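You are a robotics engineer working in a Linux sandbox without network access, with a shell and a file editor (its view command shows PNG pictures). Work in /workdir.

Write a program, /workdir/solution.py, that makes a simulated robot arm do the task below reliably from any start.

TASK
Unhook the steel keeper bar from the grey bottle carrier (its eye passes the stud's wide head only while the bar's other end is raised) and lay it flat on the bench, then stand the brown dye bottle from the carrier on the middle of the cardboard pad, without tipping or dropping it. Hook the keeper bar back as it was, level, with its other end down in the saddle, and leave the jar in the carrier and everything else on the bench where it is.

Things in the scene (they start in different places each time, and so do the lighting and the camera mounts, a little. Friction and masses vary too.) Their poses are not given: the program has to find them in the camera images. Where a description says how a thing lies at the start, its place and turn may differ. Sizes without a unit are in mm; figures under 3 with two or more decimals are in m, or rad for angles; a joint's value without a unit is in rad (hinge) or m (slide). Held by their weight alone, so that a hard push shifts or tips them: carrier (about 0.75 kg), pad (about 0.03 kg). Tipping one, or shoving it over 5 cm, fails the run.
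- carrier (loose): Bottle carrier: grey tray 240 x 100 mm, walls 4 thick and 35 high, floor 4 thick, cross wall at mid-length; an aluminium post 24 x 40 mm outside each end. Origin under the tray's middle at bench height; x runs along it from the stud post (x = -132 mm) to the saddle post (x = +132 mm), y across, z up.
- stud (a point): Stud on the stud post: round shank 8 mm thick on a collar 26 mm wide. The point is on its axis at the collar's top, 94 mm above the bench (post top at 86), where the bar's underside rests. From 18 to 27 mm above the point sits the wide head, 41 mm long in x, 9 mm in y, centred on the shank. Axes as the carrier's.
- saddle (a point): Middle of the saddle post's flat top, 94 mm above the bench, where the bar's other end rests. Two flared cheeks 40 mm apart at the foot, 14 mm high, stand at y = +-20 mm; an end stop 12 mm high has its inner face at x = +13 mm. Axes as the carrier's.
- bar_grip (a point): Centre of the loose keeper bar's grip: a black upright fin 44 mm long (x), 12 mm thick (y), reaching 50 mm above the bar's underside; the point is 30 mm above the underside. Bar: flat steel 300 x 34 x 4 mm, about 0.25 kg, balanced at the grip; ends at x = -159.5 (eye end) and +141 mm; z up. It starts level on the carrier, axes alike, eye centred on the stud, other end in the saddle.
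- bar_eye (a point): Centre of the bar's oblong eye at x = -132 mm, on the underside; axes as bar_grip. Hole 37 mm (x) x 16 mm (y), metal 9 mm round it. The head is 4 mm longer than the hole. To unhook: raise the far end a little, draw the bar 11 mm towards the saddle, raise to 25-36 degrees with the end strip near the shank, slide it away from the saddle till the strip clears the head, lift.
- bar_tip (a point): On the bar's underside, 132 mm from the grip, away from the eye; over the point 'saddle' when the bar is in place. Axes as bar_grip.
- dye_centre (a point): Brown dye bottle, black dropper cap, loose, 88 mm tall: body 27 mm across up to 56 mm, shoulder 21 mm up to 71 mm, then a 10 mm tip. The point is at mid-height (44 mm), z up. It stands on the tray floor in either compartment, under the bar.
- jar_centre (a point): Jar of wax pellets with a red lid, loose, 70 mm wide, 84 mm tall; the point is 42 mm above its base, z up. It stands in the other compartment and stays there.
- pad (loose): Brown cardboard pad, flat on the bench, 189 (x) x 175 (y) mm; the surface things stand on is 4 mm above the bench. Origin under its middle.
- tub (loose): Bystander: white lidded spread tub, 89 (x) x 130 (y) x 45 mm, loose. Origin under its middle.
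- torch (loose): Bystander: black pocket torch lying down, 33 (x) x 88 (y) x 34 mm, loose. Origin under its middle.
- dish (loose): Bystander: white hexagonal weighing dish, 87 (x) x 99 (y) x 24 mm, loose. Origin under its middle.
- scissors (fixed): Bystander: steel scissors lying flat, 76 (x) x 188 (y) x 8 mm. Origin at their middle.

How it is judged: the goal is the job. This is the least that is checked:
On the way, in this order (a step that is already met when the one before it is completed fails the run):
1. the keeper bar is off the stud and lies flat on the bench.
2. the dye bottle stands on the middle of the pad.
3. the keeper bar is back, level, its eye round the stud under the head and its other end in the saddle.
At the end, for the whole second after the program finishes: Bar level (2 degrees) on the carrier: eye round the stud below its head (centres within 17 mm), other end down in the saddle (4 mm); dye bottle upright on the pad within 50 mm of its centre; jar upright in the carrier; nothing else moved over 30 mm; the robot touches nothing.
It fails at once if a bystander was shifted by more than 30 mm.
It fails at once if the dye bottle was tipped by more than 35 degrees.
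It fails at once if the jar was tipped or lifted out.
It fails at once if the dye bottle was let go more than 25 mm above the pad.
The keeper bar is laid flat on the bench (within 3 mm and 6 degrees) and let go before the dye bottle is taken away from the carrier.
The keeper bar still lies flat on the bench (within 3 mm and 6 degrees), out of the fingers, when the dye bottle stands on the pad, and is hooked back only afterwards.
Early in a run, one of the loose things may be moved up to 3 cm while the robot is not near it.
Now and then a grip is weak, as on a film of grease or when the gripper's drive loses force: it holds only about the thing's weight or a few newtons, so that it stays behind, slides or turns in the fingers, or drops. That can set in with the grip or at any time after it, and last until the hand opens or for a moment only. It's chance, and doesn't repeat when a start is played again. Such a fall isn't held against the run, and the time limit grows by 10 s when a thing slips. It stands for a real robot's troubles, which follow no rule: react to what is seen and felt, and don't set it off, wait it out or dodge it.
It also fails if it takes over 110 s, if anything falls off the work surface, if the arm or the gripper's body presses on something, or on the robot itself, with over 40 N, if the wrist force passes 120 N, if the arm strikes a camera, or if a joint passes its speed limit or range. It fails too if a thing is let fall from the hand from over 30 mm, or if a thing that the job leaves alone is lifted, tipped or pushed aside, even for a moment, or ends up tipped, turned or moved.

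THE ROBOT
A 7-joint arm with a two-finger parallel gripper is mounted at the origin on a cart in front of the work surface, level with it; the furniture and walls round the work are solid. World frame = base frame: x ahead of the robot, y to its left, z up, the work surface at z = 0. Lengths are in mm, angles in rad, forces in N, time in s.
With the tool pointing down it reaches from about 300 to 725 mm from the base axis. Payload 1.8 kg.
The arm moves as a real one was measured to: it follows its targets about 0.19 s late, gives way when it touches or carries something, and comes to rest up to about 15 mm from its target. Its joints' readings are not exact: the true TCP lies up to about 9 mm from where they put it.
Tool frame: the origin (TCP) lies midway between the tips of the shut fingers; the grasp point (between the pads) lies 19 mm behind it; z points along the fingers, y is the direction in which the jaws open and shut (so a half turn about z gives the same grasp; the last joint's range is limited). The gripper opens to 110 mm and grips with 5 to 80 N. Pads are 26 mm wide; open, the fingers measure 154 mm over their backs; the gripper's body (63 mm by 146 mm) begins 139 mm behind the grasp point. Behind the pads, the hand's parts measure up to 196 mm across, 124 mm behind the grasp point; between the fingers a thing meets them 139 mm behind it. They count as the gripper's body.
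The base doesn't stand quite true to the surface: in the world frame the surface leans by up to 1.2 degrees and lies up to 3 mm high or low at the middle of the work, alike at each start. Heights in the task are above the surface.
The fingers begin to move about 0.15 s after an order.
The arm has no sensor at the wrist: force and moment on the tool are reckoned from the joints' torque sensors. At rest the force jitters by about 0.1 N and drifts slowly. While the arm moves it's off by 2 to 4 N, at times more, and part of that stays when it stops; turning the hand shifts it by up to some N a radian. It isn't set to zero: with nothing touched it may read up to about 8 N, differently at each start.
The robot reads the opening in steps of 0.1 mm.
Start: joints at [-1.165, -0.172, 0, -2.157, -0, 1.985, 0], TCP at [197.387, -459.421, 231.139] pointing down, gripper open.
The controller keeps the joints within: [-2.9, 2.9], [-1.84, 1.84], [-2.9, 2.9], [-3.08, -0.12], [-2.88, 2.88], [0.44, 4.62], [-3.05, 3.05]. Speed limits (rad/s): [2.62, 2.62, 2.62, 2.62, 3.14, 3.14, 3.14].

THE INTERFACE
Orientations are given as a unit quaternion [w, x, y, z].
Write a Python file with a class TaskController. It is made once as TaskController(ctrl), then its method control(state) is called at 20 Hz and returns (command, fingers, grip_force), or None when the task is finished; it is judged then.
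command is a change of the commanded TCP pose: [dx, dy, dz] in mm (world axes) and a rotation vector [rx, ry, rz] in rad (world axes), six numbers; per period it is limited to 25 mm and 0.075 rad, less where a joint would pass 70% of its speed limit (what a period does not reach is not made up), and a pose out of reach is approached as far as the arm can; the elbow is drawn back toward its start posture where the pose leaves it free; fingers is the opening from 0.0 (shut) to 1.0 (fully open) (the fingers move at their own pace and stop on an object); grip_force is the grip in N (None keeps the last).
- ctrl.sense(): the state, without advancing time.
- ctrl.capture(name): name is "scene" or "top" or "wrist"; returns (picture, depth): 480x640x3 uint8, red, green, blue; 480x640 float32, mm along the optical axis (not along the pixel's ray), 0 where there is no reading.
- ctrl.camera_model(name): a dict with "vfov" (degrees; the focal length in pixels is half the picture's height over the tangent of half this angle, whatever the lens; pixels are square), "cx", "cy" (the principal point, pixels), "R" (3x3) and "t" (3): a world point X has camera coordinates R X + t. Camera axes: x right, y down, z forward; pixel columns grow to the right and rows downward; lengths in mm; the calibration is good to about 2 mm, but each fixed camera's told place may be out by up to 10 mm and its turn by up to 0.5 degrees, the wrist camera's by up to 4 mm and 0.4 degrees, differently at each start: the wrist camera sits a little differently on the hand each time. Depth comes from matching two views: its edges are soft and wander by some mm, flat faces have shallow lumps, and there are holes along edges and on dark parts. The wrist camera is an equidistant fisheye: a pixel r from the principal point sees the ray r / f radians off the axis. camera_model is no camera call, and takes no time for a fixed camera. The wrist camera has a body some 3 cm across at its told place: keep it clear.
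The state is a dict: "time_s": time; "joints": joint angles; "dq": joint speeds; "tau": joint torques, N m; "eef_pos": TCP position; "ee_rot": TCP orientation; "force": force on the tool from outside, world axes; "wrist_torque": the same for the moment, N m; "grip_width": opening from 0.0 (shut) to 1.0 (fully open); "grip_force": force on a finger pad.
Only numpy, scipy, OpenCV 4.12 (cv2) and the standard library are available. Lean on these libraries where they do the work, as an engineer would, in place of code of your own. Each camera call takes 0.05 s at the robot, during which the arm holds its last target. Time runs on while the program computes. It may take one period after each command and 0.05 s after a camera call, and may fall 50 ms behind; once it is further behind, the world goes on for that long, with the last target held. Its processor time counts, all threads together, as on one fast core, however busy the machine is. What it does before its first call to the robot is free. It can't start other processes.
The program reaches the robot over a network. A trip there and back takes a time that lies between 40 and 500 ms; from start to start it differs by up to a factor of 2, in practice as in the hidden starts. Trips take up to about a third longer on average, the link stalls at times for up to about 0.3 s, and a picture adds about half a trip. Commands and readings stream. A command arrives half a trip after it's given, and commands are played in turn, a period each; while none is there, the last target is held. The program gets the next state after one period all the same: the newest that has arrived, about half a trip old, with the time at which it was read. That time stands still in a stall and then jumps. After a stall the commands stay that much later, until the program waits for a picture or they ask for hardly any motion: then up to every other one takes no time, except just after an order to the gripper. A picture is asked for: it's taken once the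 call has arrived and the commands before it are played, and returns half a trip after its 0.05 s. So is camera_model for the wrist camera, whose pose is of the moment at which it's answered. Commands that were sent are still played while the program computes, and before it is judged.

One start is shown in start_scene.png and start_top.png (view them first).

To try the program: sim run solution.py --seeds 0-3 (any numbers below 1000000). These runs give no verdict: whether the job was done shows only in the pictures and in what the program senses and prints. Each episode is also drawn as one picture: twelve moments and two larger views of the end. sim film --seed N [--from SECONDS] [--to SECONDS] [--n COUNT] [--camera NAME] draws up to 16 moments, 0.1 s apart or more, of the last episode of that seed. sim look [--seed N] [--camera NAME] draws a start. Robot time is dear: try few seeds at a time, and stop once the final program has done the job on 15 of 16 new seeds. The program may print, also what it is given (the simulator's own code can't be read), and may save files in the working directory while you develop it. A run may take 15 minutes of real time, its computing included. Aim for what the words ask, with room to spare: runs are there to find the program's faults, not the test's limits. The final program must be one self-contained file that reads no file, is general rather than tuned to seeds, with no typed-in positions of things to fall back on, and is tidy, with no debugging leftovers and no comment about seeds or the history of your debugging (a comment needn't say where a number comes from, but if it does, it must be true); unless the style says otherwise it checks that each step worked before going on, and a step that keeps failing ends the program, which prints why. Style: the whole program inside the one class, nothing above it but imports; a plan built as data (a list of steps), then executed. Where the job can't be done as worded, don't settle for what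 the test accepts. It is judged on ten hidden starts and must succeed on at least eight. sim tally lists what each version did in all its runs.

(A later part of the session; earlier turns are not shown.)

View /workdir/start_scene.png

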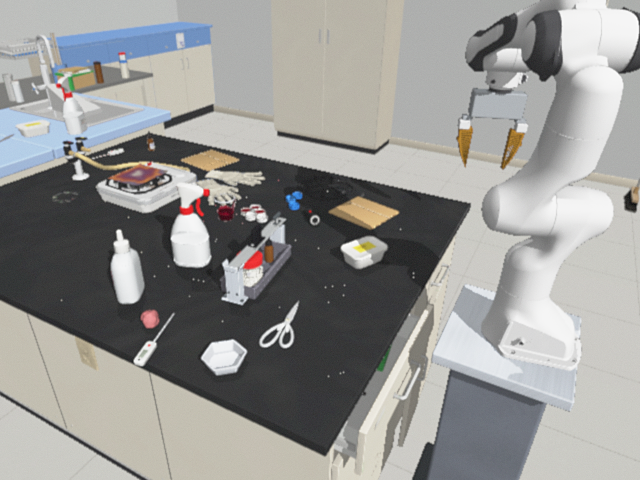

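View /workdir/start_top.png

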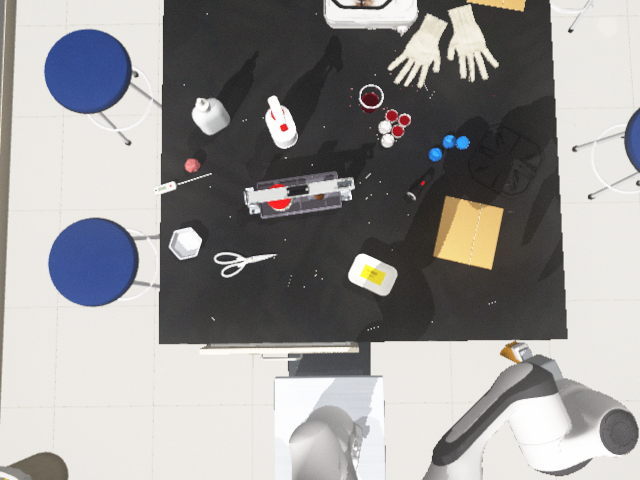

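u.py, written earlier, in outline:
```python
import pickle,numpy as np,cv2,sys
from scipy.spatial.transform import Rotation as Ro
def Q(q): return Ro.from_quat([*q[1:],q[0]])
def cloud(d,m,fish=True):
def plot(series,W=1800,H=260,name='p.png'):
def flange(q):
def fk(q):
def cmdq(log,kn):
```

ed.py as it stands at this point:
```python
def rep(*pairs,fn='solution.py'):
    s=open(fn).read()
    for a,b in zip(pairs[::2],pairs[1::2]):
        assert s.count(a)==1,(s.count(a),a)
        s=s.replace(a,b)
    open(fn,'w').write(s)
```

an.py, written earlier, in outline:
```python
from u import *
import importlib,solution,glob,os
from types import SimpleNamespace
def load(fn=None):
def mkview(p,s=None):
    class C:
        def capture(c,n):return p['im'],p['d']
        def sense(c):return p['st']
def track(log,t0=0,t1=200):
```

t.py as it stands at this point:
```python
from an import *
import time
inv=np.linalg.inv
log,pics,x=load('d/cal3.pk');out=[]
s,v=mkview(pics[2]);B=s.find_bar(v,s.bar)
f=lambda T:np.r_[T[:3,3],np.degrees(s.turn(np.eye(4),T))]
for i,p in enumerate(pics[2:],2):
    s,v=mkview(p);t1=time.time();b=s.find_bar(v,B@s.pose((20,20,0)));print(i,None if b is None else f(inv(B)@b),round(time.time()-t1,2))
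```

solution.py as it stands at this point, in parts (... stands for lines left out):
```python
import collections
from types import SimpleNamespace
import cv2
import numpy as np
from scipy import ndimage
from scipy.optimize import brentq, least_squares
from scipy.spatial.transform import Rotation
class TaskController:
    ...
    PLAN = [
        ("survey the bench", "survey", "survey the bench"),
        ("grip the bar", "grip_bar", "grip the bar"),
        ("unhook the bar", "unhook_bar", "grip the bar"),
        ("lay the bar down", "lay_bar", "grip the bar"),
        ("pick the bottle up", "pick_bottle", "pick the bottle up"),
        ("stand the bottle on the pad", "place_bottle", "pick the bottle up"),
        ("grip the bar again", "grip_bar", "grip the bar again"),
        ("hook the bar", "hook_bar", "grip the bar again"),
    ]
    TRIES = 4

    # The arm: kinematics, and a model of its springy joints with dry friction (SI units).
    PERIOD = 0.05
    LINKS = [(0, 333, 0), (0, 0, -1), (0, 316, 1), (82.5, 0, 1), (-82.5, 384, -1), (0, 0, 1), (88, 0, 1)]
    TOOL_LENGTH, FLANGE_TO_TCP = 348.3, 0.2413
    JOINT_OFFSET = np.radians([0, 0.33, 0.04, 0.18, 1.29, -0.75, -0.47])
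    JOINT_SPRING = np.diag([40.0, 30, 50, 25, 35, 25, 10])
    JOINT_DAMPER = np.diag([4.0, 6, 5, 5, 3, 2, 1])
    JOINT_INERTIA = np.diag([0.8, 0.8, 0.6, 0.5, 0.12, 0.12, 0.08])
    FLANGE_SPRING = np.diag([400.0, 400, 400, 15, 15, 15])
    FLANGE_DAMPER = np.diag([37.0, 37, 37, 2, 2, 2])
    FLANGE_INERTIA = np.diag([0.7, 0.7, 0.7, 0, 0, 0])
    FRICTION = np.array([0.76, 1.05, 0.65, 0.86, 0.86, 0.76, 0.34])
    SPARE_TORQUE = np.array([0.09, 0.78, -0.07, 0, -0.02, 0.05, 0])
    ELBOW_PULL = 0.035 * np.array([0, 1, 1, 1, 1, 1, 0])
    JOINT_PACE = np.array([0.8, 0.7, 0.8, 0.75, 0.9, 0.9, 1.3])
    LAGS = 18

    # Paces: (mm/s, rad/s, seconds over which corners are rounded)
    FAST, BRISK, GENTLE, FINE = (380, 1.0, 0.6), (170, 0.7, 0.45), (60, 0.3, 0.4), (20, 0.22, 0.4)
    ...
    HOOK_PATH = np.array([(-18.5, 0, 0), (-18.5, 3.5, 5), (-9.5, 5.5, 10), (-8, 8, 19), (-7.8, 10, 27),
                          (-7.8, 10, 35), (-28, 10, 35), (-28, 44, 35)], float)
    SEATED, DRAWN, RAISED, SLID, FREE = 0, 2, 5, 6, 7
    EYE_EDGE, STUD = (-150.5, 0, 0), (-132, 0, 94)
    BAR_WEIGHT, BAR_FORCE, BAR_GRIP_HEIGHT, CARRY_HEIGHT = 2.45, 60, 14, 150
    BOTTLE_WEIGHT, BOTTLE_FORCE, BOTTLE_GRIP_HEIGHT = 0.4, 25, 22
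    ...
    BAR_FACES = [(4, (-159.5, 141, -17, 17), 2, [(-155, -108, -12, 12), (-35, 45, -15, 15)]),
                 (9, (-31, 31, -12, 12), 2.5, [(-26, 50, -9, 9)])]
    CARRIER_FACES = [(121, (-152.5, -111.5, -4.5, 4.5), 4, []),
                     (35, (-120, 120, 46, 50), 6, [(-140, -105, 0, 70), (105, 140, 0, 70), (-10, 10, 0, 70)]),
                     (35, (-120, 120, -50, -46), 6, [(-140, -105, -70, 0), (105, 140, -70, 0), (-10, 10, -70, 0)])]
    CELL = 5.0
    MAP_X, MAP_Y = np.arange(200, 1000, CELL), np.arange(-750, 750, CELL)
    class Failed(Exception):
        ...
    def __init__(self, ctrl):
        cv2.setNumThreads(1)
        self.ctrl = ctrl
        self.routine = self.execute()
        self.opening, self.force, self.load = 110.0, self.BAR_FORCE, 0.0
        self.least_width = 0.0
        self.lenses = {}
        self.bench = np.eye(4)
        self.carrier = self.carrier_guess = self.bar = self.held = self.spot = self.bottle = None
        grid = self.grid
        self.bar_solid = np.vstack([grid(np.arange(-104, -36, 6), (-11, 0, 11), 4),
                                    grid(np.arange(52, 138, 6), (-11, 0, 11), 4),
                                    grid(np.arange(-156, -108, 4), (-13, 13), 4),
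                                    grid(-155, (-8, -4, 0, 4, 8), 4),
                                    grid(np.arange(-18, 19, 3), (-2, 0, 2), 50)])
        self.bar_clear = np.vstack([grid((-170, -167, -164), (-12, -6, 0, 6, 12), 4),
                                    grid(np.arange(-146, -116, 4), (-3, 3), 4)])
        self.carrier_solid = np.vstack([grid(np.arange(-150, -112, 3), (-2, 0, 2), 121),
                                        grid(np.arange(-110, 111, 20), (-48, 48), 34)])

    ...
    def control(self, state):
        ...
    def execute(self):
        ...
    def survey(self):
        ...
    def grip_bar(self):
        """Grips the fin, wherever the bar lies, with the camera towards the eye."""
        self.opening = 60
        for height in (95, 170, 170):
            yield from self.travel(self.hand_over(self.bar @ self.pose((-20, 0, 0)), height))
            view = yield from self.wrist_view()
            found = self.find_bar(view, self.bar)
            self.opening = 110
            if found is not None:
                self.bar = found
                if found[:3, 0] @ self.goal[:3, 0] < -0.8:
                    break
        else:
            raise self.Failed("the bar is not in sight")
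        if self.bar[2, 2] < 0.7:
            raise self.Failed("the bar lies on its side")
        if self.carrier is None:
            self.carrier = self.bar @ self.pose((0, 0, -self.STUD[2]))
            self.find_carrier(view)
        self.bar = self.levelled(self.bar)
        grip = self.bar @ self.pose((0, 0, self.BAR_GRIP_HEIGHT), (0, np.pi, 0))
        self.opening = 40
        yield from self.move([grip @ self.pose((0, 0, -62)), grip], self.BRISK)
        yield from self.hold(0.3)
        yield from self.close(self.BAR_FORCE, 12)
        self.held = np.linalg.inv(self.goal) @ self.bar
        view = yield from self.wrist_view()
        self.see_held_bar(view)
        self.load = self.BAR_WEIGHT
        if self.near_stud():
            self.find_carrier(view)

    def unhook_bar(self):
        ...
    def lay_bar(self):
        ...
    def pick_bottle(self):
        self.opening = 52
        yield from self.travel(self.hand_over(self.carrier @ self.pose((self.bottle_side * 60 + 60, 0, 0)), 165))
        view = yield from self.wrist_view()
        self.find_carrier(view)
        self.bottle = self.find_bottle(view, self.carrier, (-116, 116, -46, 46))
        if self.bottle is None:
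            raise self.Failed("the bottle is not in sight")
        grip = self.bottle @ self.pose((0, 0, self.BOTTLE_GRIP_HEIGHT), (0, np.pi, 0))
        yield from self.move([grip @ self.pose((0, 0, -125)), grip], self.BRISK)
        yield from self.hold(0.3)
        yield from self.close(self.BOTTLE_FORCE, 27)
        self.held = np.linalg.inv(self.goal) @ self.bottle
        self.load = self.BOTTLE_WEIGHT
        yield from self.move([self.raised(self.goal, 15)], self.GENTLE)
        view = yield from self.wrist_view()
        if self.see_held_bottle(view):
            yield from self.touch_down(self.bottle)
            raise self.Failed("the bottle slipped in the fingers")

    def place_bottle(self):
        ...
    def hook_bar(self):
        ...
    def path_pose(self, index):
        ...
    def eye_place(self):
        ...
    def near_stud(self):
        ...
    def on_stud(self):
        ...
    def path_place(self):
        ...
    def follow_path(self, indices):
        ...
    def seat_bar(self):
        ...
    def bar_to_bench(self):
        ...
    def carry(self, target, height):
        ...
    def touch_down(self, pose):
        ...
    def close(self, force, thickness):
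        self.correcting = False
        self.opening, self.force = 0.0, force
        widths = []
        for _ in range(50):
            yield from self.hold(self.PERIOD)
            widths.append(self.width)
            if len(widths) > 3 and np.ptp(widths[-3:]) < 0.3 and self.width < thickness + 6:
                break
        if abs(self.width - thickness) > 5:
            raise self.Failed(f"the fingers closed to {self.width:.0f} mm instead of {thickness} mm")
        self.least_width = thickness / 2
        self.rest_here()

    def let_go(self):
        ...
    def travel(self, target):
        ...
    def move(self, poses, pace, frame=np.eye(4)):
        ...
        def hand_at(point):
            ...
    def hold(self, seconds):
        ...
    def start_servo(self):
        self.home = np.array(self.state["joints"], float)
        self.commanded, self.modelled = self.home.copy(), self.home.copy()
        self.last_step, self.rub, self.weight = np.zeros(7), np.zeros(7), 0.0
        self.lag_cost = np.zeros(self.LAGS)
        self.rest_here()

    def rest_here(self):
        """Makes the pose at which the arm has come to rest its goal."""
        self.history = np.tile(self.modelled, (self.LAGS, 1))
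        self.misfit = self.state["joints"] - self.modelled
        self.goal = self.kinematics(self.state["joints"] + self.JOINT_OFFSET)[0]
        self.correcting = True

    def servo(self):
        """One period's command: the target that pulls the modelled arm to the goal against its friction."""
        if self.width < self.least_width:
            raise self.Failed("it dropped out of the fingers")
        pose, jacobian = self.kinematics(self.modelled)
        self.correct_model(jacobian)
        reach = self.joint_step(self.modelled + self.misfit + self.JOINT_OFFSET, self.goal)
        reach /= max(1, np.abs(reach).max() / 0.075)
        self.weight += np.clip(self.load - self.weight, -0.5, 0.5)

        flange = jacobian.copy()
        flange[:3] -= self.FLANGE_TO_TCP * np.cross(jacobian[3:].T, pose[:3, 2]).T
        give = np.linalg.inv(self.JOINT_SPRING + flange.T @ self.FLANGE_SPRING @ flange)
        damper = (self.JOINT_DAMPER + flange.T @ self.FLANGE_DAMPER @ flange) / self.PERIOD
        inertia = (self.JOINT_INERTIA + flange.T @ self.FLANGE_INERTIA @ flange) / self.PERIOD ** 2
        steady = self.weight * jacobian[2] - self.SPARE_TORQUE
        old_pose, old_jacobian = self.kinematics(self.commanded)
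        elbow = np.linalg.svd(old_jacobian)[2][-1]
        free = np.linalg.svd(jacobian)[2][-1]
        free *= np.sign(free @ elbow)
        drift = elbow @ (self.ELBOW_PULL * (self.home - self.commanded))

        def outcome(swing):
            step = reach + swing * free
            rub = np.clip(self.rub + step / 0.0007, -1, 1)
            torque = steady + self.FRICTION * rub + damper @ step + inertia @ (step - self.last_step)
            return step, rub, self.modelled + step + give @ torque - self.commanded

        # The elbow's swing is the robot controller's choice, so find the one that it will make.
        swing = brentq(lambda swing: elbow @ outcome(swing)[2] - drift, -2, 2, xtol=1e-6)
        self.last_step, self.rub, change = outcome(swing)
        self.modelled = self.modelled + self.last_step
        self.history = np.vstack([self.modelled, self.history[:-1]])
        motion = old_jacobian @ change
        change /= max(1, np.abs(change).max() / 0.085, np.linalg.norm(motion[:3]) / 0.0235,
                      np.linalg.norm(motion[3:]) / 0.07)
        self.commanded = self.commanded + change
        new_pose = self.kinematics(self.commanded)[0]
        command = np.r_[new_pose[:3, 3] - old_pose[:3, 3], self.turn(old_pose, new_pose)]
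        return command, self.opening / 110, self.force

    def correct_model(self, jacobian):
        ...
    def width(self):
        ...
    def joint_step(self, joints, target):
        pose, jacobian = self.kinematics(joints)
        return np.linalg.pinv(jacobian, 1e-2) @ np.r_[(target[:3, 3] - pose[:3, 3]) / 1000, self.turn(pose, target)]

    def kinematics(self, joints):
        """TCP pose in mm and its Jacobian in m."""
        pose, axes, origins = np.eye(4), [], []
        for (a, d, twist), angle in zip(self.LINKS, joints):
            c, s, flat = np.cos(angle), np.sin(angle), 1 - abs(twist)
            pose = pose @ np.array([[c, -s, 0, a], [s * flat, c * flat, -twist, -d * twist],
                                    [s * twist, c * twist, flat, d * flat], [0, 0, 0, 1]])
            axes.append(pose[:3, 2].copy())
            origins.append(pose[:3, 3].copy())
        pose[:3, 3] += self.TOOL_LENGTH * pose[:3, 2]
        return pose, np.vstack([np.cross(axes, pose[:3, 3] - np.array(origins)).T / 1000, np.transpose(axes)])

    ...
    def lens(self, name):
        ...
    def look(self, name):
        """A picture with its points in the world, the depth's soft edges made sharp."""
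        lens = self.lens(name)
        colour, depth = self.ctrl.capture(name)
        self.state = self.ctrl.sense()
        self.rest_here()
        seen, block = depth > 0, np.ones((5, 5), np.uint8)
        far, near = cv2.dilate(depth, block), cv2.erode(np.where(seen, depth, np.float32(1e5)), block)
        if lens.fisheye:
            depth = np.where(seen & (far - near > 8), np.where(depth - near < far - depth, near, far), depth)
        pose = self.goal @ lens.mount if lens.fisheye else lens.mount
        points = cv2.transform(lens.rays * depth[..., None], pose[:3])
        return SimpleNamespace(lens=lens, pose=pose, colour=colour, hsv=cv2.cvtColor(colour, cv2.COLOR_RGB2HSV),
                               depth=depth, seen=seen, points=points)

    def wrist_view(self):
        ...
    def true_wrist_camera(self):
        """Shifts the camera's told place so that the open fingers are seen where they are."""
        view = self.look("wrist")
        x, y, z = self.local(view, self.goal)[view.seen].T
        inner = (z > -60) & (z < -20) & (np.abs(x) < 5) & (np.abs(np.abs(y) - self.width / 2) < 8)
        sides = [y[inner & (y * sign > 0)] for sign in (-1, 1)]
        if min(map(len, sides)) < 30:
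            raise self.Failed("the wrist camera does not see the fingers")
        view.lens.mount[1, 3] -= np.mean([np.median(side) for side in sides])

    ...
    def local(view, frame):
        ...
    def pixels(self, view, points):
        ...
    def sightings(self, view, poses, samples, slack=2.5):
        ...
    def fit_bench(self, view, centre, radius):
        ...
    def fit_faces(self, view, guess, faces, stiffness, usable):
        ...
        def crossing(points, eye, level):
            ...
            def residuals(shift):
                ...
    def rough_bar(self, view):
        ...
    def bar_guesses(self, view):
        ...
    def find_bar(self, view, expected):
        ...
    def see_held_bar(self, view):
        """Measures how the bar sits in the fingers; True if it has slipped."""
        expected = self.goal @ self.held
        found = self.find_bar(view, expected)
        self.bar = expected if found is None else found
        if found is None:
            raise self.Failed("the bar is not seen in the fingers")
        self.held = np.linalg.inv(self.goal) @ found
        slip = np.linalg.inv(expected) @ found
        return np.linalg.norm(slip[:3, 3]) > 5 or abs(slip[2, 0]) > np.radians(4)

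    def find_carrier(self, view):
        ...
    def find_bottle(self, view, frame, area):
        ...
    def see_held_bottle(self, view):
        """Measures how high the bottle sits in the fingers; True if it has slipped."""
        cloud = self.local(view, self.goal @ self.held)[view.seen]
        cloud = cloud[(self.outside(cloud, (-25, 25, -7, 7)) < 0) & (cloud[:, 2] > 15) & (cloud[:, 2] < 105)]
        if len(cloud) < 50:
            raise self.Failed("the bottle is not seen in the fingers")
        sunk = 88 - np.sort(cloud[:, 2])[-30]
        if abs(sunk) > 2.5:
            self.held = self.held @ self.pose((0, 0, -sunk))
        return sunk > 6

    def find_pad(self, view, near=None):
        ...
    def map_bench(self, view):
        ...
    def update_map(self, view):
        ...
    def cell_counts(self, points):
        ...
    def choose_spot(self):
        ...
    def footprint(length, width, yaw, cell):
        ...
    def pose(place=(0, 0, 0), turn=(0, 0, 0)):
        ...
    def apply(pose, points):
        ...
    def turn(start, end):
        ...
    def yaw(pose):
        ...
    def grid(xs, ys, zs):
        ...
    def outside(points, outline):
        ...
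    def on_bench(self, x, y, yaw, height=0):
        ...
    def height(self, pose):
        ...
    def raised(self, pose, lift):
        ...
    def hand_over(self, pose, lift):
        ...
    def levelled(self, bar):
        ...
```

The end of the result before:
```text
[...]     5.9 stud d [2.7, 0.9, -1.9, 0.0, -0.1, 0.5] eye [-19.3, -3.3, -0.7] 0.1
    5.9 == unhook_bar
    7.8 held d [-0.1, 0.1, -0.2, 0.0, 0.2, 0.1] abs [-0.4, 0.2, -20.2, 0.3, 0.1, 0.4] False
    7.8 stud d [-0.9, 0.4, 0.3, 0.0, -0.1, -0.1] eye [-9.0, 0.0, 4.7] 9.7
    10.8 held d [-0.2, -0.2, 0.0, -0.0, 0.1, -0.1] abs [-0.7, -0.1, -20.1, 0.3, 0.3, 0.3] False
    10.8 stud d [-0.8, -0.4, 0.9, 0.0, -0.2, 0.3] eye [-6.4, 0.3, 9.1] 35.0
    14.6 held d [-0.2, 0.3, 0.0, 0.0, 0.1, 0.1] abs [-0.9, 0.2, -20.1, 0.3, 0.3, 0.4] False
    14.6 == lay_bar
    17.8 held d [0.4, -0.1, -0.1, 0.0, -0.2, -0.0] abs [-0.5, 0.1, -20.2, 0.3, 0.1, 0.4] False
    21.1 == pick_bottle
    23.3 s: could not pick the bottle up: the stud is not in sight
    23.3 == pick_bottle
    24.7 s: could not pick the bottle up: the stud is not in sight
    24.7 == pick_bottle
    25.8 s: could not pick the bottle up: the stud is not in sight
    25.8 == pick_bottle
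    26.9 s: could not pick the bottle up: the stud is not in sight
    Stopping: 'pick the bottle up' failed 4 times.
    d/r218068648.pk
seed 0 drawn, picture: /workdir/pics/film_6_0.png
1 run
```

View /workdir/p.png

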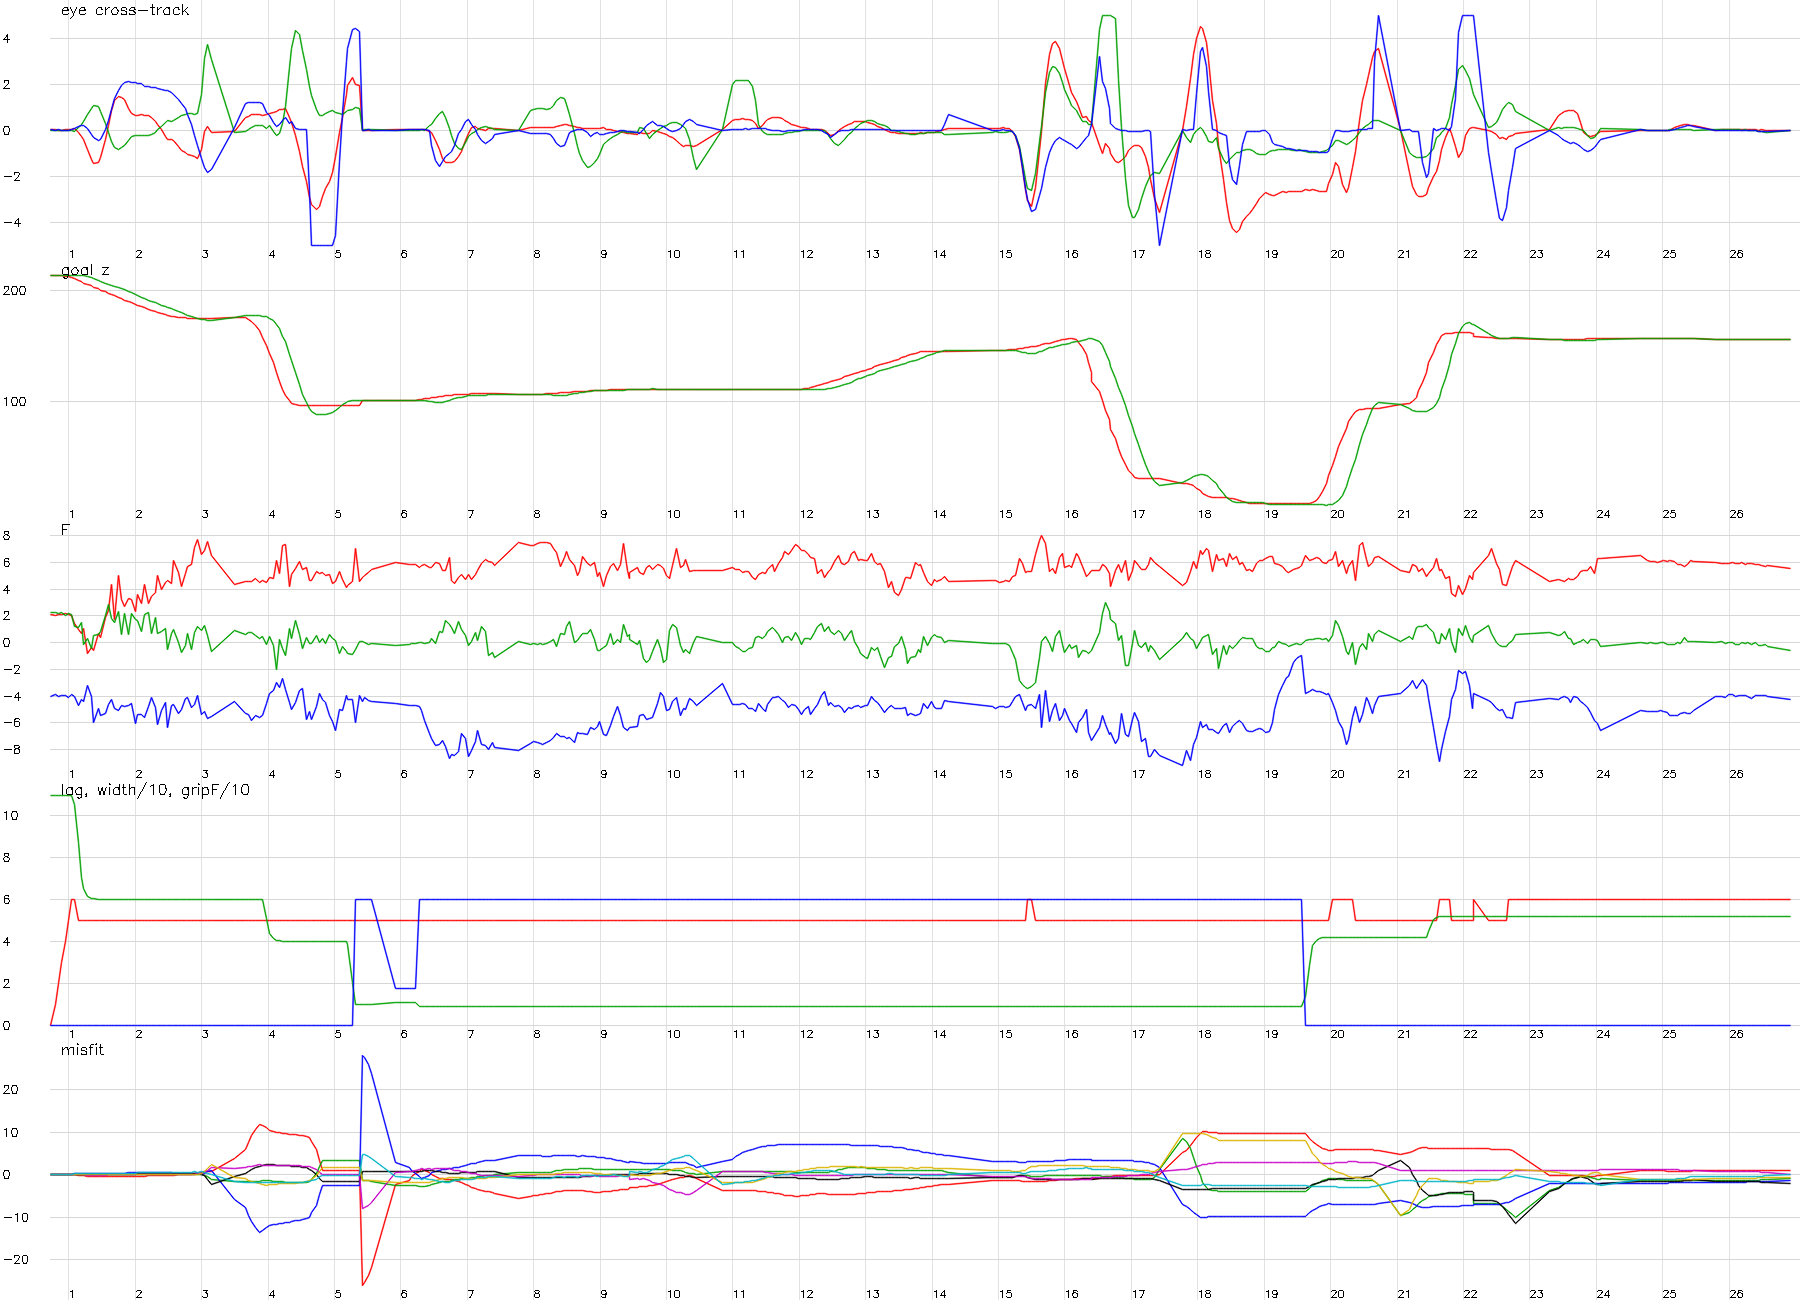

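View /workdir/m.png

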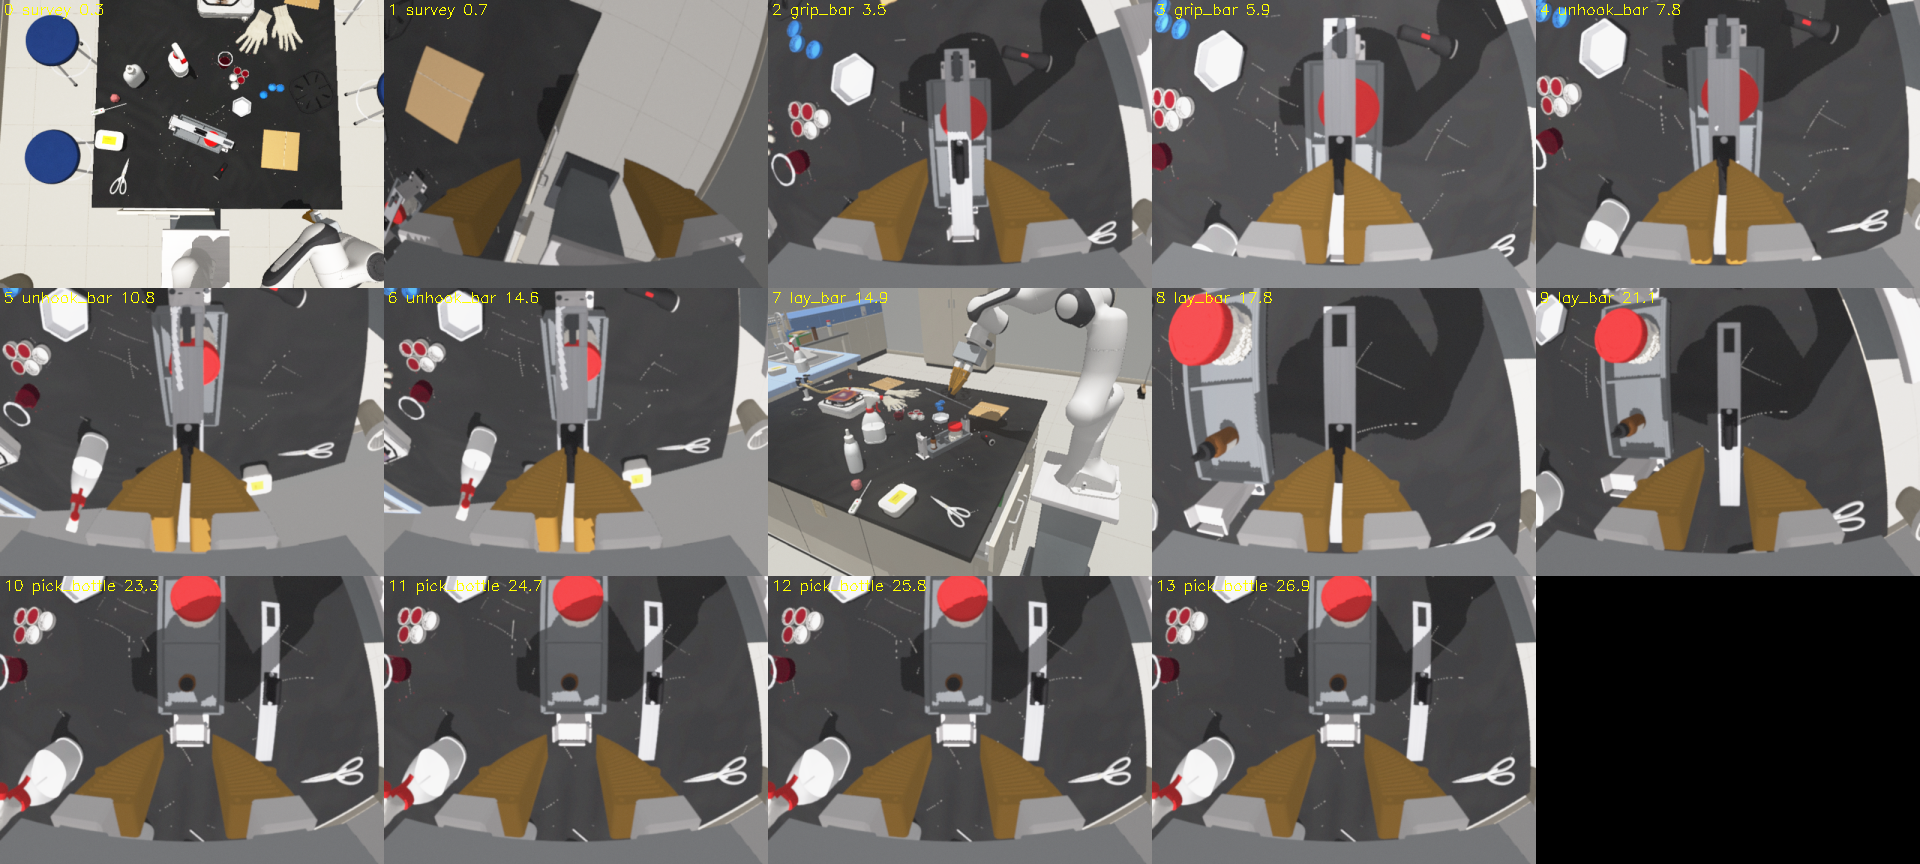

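```bash
cd /workdir; cat > fit3.py <<'E'
from u import *
from scipy.optimize import least_squares
def prep(fn,t0,t1):
    log=pickle.load(open(fn,'rb'))[0];log=[l for l in log if l['st']['time_s']<t1]
    t=np.array([l['st']['time_s'] for l in log]);q=np.array([l['st']['joints'] for l in log]);T=t.copy();QC=np.array([l['qc'] for l in log])
    seg=np.r_[0,np.where(np.diff(t)>0.27)[0]+1,len(t)]
    for a,b in zip(seg[:-1],seg[1:]):
        i=np.arange(b-a)*.05; T[a:b]=i+np.percentile(t[a:b]-i,60)
    g=np.arange(t0,t[-1],0.025);qm=np.array([np.interp(g,t,q[:,j]) for j in range(7)]).T
    ok=np.abs(g[:,None]-t[None]).min(1)<.04
    T2=np.sort(np.r_[T,T[seg[1:-1]]-.05]); idx=np.sort(np.r_[np.arange(len(T)),seg[1:-1]-1])
    J=[];Ms=[]
    for x in qm:
        Tf,Z,O=flange(x);J.append(fk(x)[2]);m=[]
        for p,n in ((O[3],3),(O[4],4),(O[6]+Tf[:3,2]*107,7),(O[6]+Tf[:3,2]*250,7)):
            j=np.cross(Z,p-O).T/1000;j[:,n:]=0;m.append(j.T@j)
        Ms.append(m)
    ld=np.interp(g,t,[l['tag'] in('unhook_bar','lay_bar','hook_bar') and l['st']['grip_width']<.15 for l in log]);ok&=ld<.5
    return dict(g=g,qm=qm,J=np.array(J),M=np.array(Ms),T=T2,QC=QC[idx],ok=ok,ld=ld*2.45)
x0=np.r_[.25,.25,400,15,37,2, 4,4,1.5,.7, [.1]*7,[4,6,5,5,3,2,1],[.8,1.07,.62,.85,.88,.78,.35],0.09,.78,-.07,0,-.02,.05,0]
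sc=np.maximum(abs(x0),.2);sc[2:4]*=.1;sc[24:31]*=.1
def sim(X,d,k):
    B=len(X);g=d['g'];h=.025
    qc=np.array([[np.interp(g-x[k],d['T'],c) for c in d['QC'].T] for x in X]).transpose(2,0,1)
    f=X[:,24:31];bias=X[:,31:38];q=np.tile(d['qm'][0],(B,1));v=q*0;out=[];I=np.eye(7);mv=lambda A,v:np.einsum('bij,bj->bi',A,v)
    for n in range(len(g)):
        J=d['J'][n];Jf=J[:3]-.2413*np.cross(J[3:].T,J[3:,6]).T;Jp=Jf.T@Jf;Jr=J[3:].T@J[3:]
        K=X[:,2,None,None]*Jp+X[:,3,None,None]*Jr+np.diag([40,30,50,25,35,25,10])
        D=X[:,4,None,None]*Jp+X[:,5,None,None]*Jr+X[:,17:24,None]*I
        M=np.einsum('bk,kij->bij',X[:,6:10],d['M'][n])+X[:,10:17,None]*I
        A=M/h+D+K*h;b=mv(K,qc[n]-q)+mv(M,v)/h+bias-d['ld'][n]*J[2]
        for it in range(8):
            for j in range(7):
                r=b[:,j]-(A[:,j]*v).sum(1)+A[:,j,j]*v[:,j]
                v[:,j]=(r-np.clip(r,-f[:,j],f[:,j]))/A[:,j,j]
        q=q+h*v;out.append(q)
    e=np.array(out)-d['qm'][:,None]
    return e,np.einsum('nij,nbj->nbi',d['J'],e)
def res(X):
    o=[]
    for k,d in enumerate(ds):
        e,c=sim(X,d,k);sp=np.linalg.norm(np.gradient(d['qm'],axis=0),axis=1)*40
        w=(d['ok']/(1+sp/.5))[:,None,None]
        o.append((np.concatenate([e*60,c*[1000,1000,1000,200,200,200]],2)*w).transpose(1,0,2).reshape(len(X),-1))
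    return np.hstack(o+[(X-x0)/sc*3])
ds=[prep('d/r218068648.pk',.8,27),prep('d/cal3.pk',1,12.2)]
def jac(x):
    r=res(np.vstack([x,x+np.diag(sc*.01)]));return ((r[1:]-r[0])/(sc*.01)[:,None]).T
lo=np.full(38,-5.);lo[:31]=0
r=least_squares(lambda x:res(x[None])[0],x0,jac,x_scale=sc,loss='soft_l1',max_nfev=25,bounds=(lo,np.inf))
x=r.x;np.set_printoptions(precision=3);print(r.cost,x[:10],x[10:].reshape(4,7),sep='\n');S=[]
for k,d in enumerate(ds):
    e,c=sim(x[None],d,k);S+=[('p',d['g'],(c[:,0,:3]*1000*d['ok'][:,None]).clip(-4,4))]
plot(S)
E
OMP_NUM_THREADS=1 python3 fit3.py
```

View /workdir/p.png

```text
309.29369194033575
[  0.296   0.345 420.466  15.106  32.682   1.947   4.719   4.234   1.647   0.279]
[[ 0.088  0.169  0.076  0.121  0.058  0.021  0.038]
 [ 5.163  7.235  5.358  5.13   3.132  1.574  1.077]
 [ 0.805  1.055  0.587  0.856  0.888  0.774  0.349]
 [ 0.278  0.734 -0.198  0.021  0.011  0.033 -0.005]]
```

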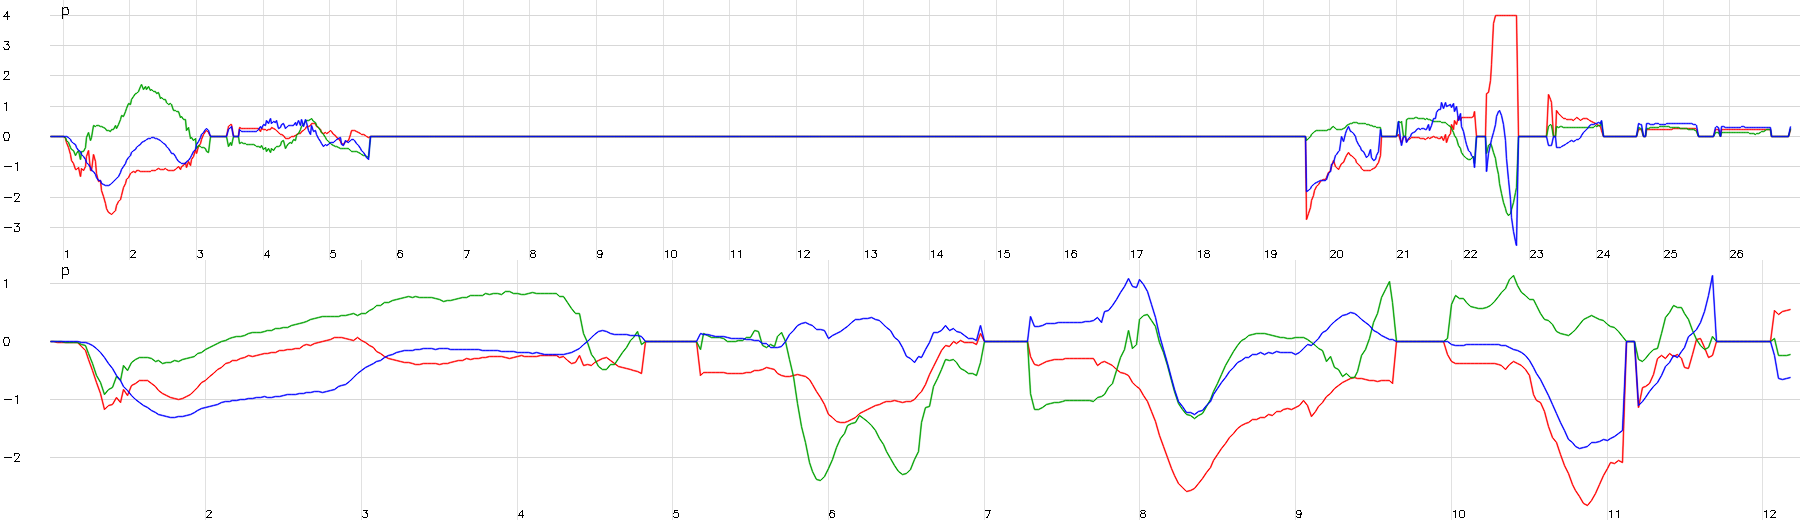

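```bash
cd /workdir; python3 - <<'E'
from ed import rep
rep("np.diag([0.8, 0.8, 0.6, 0.5, 0.12, 0.12, 0.08])","np.diag([0.09, 0.17, 0.08, 0.12, 0.06, 0.03, 0.04])",
"np.diag([4.0, 6, 5, 5, 3, 2, 1])","np.diag([4.5, 6.5, 5.2, 5, 3, 1.7, 1])",
"np.diag([400.0, 400, 400, 15, 15, 15])","np.diag([410.0, 410, 410, 15, 15, 15])",
"np.diag([37.0, 37, 37, 2, 2, 2])","np.diag([35.0, 35, 35, 2, 2, 2])",
"    FLANGE_INERTIA = np.diag([0.7, 0.7, 0.7, 0, 0, 0])\n","    ELBOW_MASS, WRIST_MASS, HAND_MASS = 4.7, 4.2, 1.95\n",
"        pose, jacobian = self.kinematics(self.modelled)\n        self.correct","        pose, jacobian, lumps = self.kinematics(self.modelled)\n        self.correct",
"""        inertia = (self.JOINT_INERTIA + flange.T @ self.FLANGE_INERTIA @ flange) / self.PERIOD ** 2
""","""        masses = zip((self.ELBOW_MASS, self.WRIST_MASS, self.HAND_MASS), (*lumps, flange[:3]))
        inertia = (self.JOINT_INERTIA + sum(mass * lump.T @ lump for mass, lump in masses)) / self.PERIOD ** 2
""",
"old_pose, old_jacobian = self","old_pose, old_jacobian, _ = self",
"""            torque = steady + self.FRICTION * rub + damper @ step + inertia @ (step - self.last_step)
            return step, rub, self.modelled + step + give @ torque - self.commanded
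""","""            torque = (steady + self.FRICTION * rub + damper @ (step + self.last_step) / 2
                      + inertia @ (step - self.last_step))
            return step, rub, self.modelled + give @ torque - self.commanded
""",
"        pose, jacobian = self.kinematics(joints)\n","        pose, jacobian, _ = self.kinematics(joints)\n",
'"""TCP pose in mm and its Jacobian in m."""','"""TCP pose in mm; in m its Jacobian, and those of the elbow\'s and the wrist\'s positions."""',
"""        return pose, np.vstack([np.cross(axes, pose[:3, 3] - np.array(origins)).T / 1000, np.transpose(axes)])
""","""        points = np.array([pose[:3, 3], origins[3], origins[4]])
        tcp, elbow, wrist = np.cross(axes, points[:, None] - origins).transpose(0, 2, 1) / 1000
        return pose, np.vstack([tcp, np.transpose(axes)]), (elbow * (np.arange(7) < 3), wrist * (np.arange(7) < 4))
""",
"""        self.lag_cost = np.zeros(self.LAGS)
        self.rest_here()
""","""        self.lag_cost = np.zeros(self.LAGS)
        self.history = np.tile(self.home, (self.LAGS, 1))
        self.rest_here()
""",
"""        self.history = np.tile(self.modelled, (self.LAGS, 1))
        self.misfit = self.state["joints"] - self.modelled
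        self.goal = self.kinematics(self.state["joints"] + self.JOINT_OFFSET)[0]
""","""        self.misfit = self.state["joints"] - self.modelled
        self.goal = self.hand
""",
"""    @property
    def width""","""    @property
    def hand(self):
        return self.kinematics(self.state["joints"] + self.JOINT_OFFSET)[0]

    @property
    def width""",
"""        self.rest_here()
        seen, block""","""        self.history[:] = self.modelled
        seen, block""",
"pose = self.goal @ lens.mount if","pose = self.hand @ lens.mount if",
"self.local(view, self.goal)[view.seen].T","self.local(view, self.hand)[view.seen].T",
"""        self.least_width = thickness / 2
        self.rest_here()
""","""        self.least_width = thickness / 2
""",
"""        yield from self.close(self.BAR_FORCE, 12)
        self.held = np.linalg.inv(self.goal) @ self.bar
        view = yield from self.wrist_view()
""","""        yield from self.close(self.BAR_FORCE, 11)
        view = yield from self.wrist_view()
        self.rest_here()
        self.held = np.linalg.inv(self.hand) @ self.bar
""",
"""        expected = self.goal @ self.held
        found""","""        expected = self.hand @ self.held
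        found""",
"self.held = np.linalg.inv(self.goal) @ found","self.held = np.linalg.inv(self.hand) @ found",
"self.local(view, self.goal @ self.held)","self.local(view, self.hand @ self.held)",
"""        self.held = np.linalg.inv(self.goal) @ self.bottle
        self.load = self.BOTTLE_WEIGHT
""","""        self.held = np.linalg.inv(self.hand) @ self.bottle
        self.load, self.correcting = self.BOTTLE_WEIGHT, True
""",
"""        self.find_carrier(view)
        self.bottle = self.find_bottle""","""        self.bottle = self.find_bottle""",
"""                                    grid(np.arange(-146, -116, 4), (-3, 3), 4)])""","""                                    grid(np.arange(-146, -116, 4), (-3, 3), 4),
                                    grid(np.arange(-100, 111, 15), (-23, 23), 4)])""",
)
E
cat > t.py <<'E'
from an import *
log,pics,x=load('d/cal3.pk');l2,p2,_=load('d/r218068648.pk');ims=[]
for p in [pics[i] for i in (3,7,8,10,15,16)]+[p2[i] for i in (3,5,8,9,10,2)]:
    s,view=mkview(p)
    depth=cv2.medianBlur(view.depth,3)
    rough=np.abs(depth-cv2.blur(depth,(5,5)))
    proud=cv2.blur(s.local(view,s.bench)[...,2].clip(0,6),(3,3))>2.5
    steel=(depth>0)&(cv2.dilate(rough,None)<1.2)&proud&(view.hsv[...,1]<70)
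    n,l=cv2.connectedComponents(steel.astype('u1'),connectivity=4);c=np.random.randint(60,255,(n,3)).astype('u1');c[0]=0;ims.append(c[l])
cv2.imwrite('m.png',np.vstack([np.hstack(ims[i:i+3]) for i in range(0,12,3)]))
E
python3 t.py
```

View /workdir/m.png

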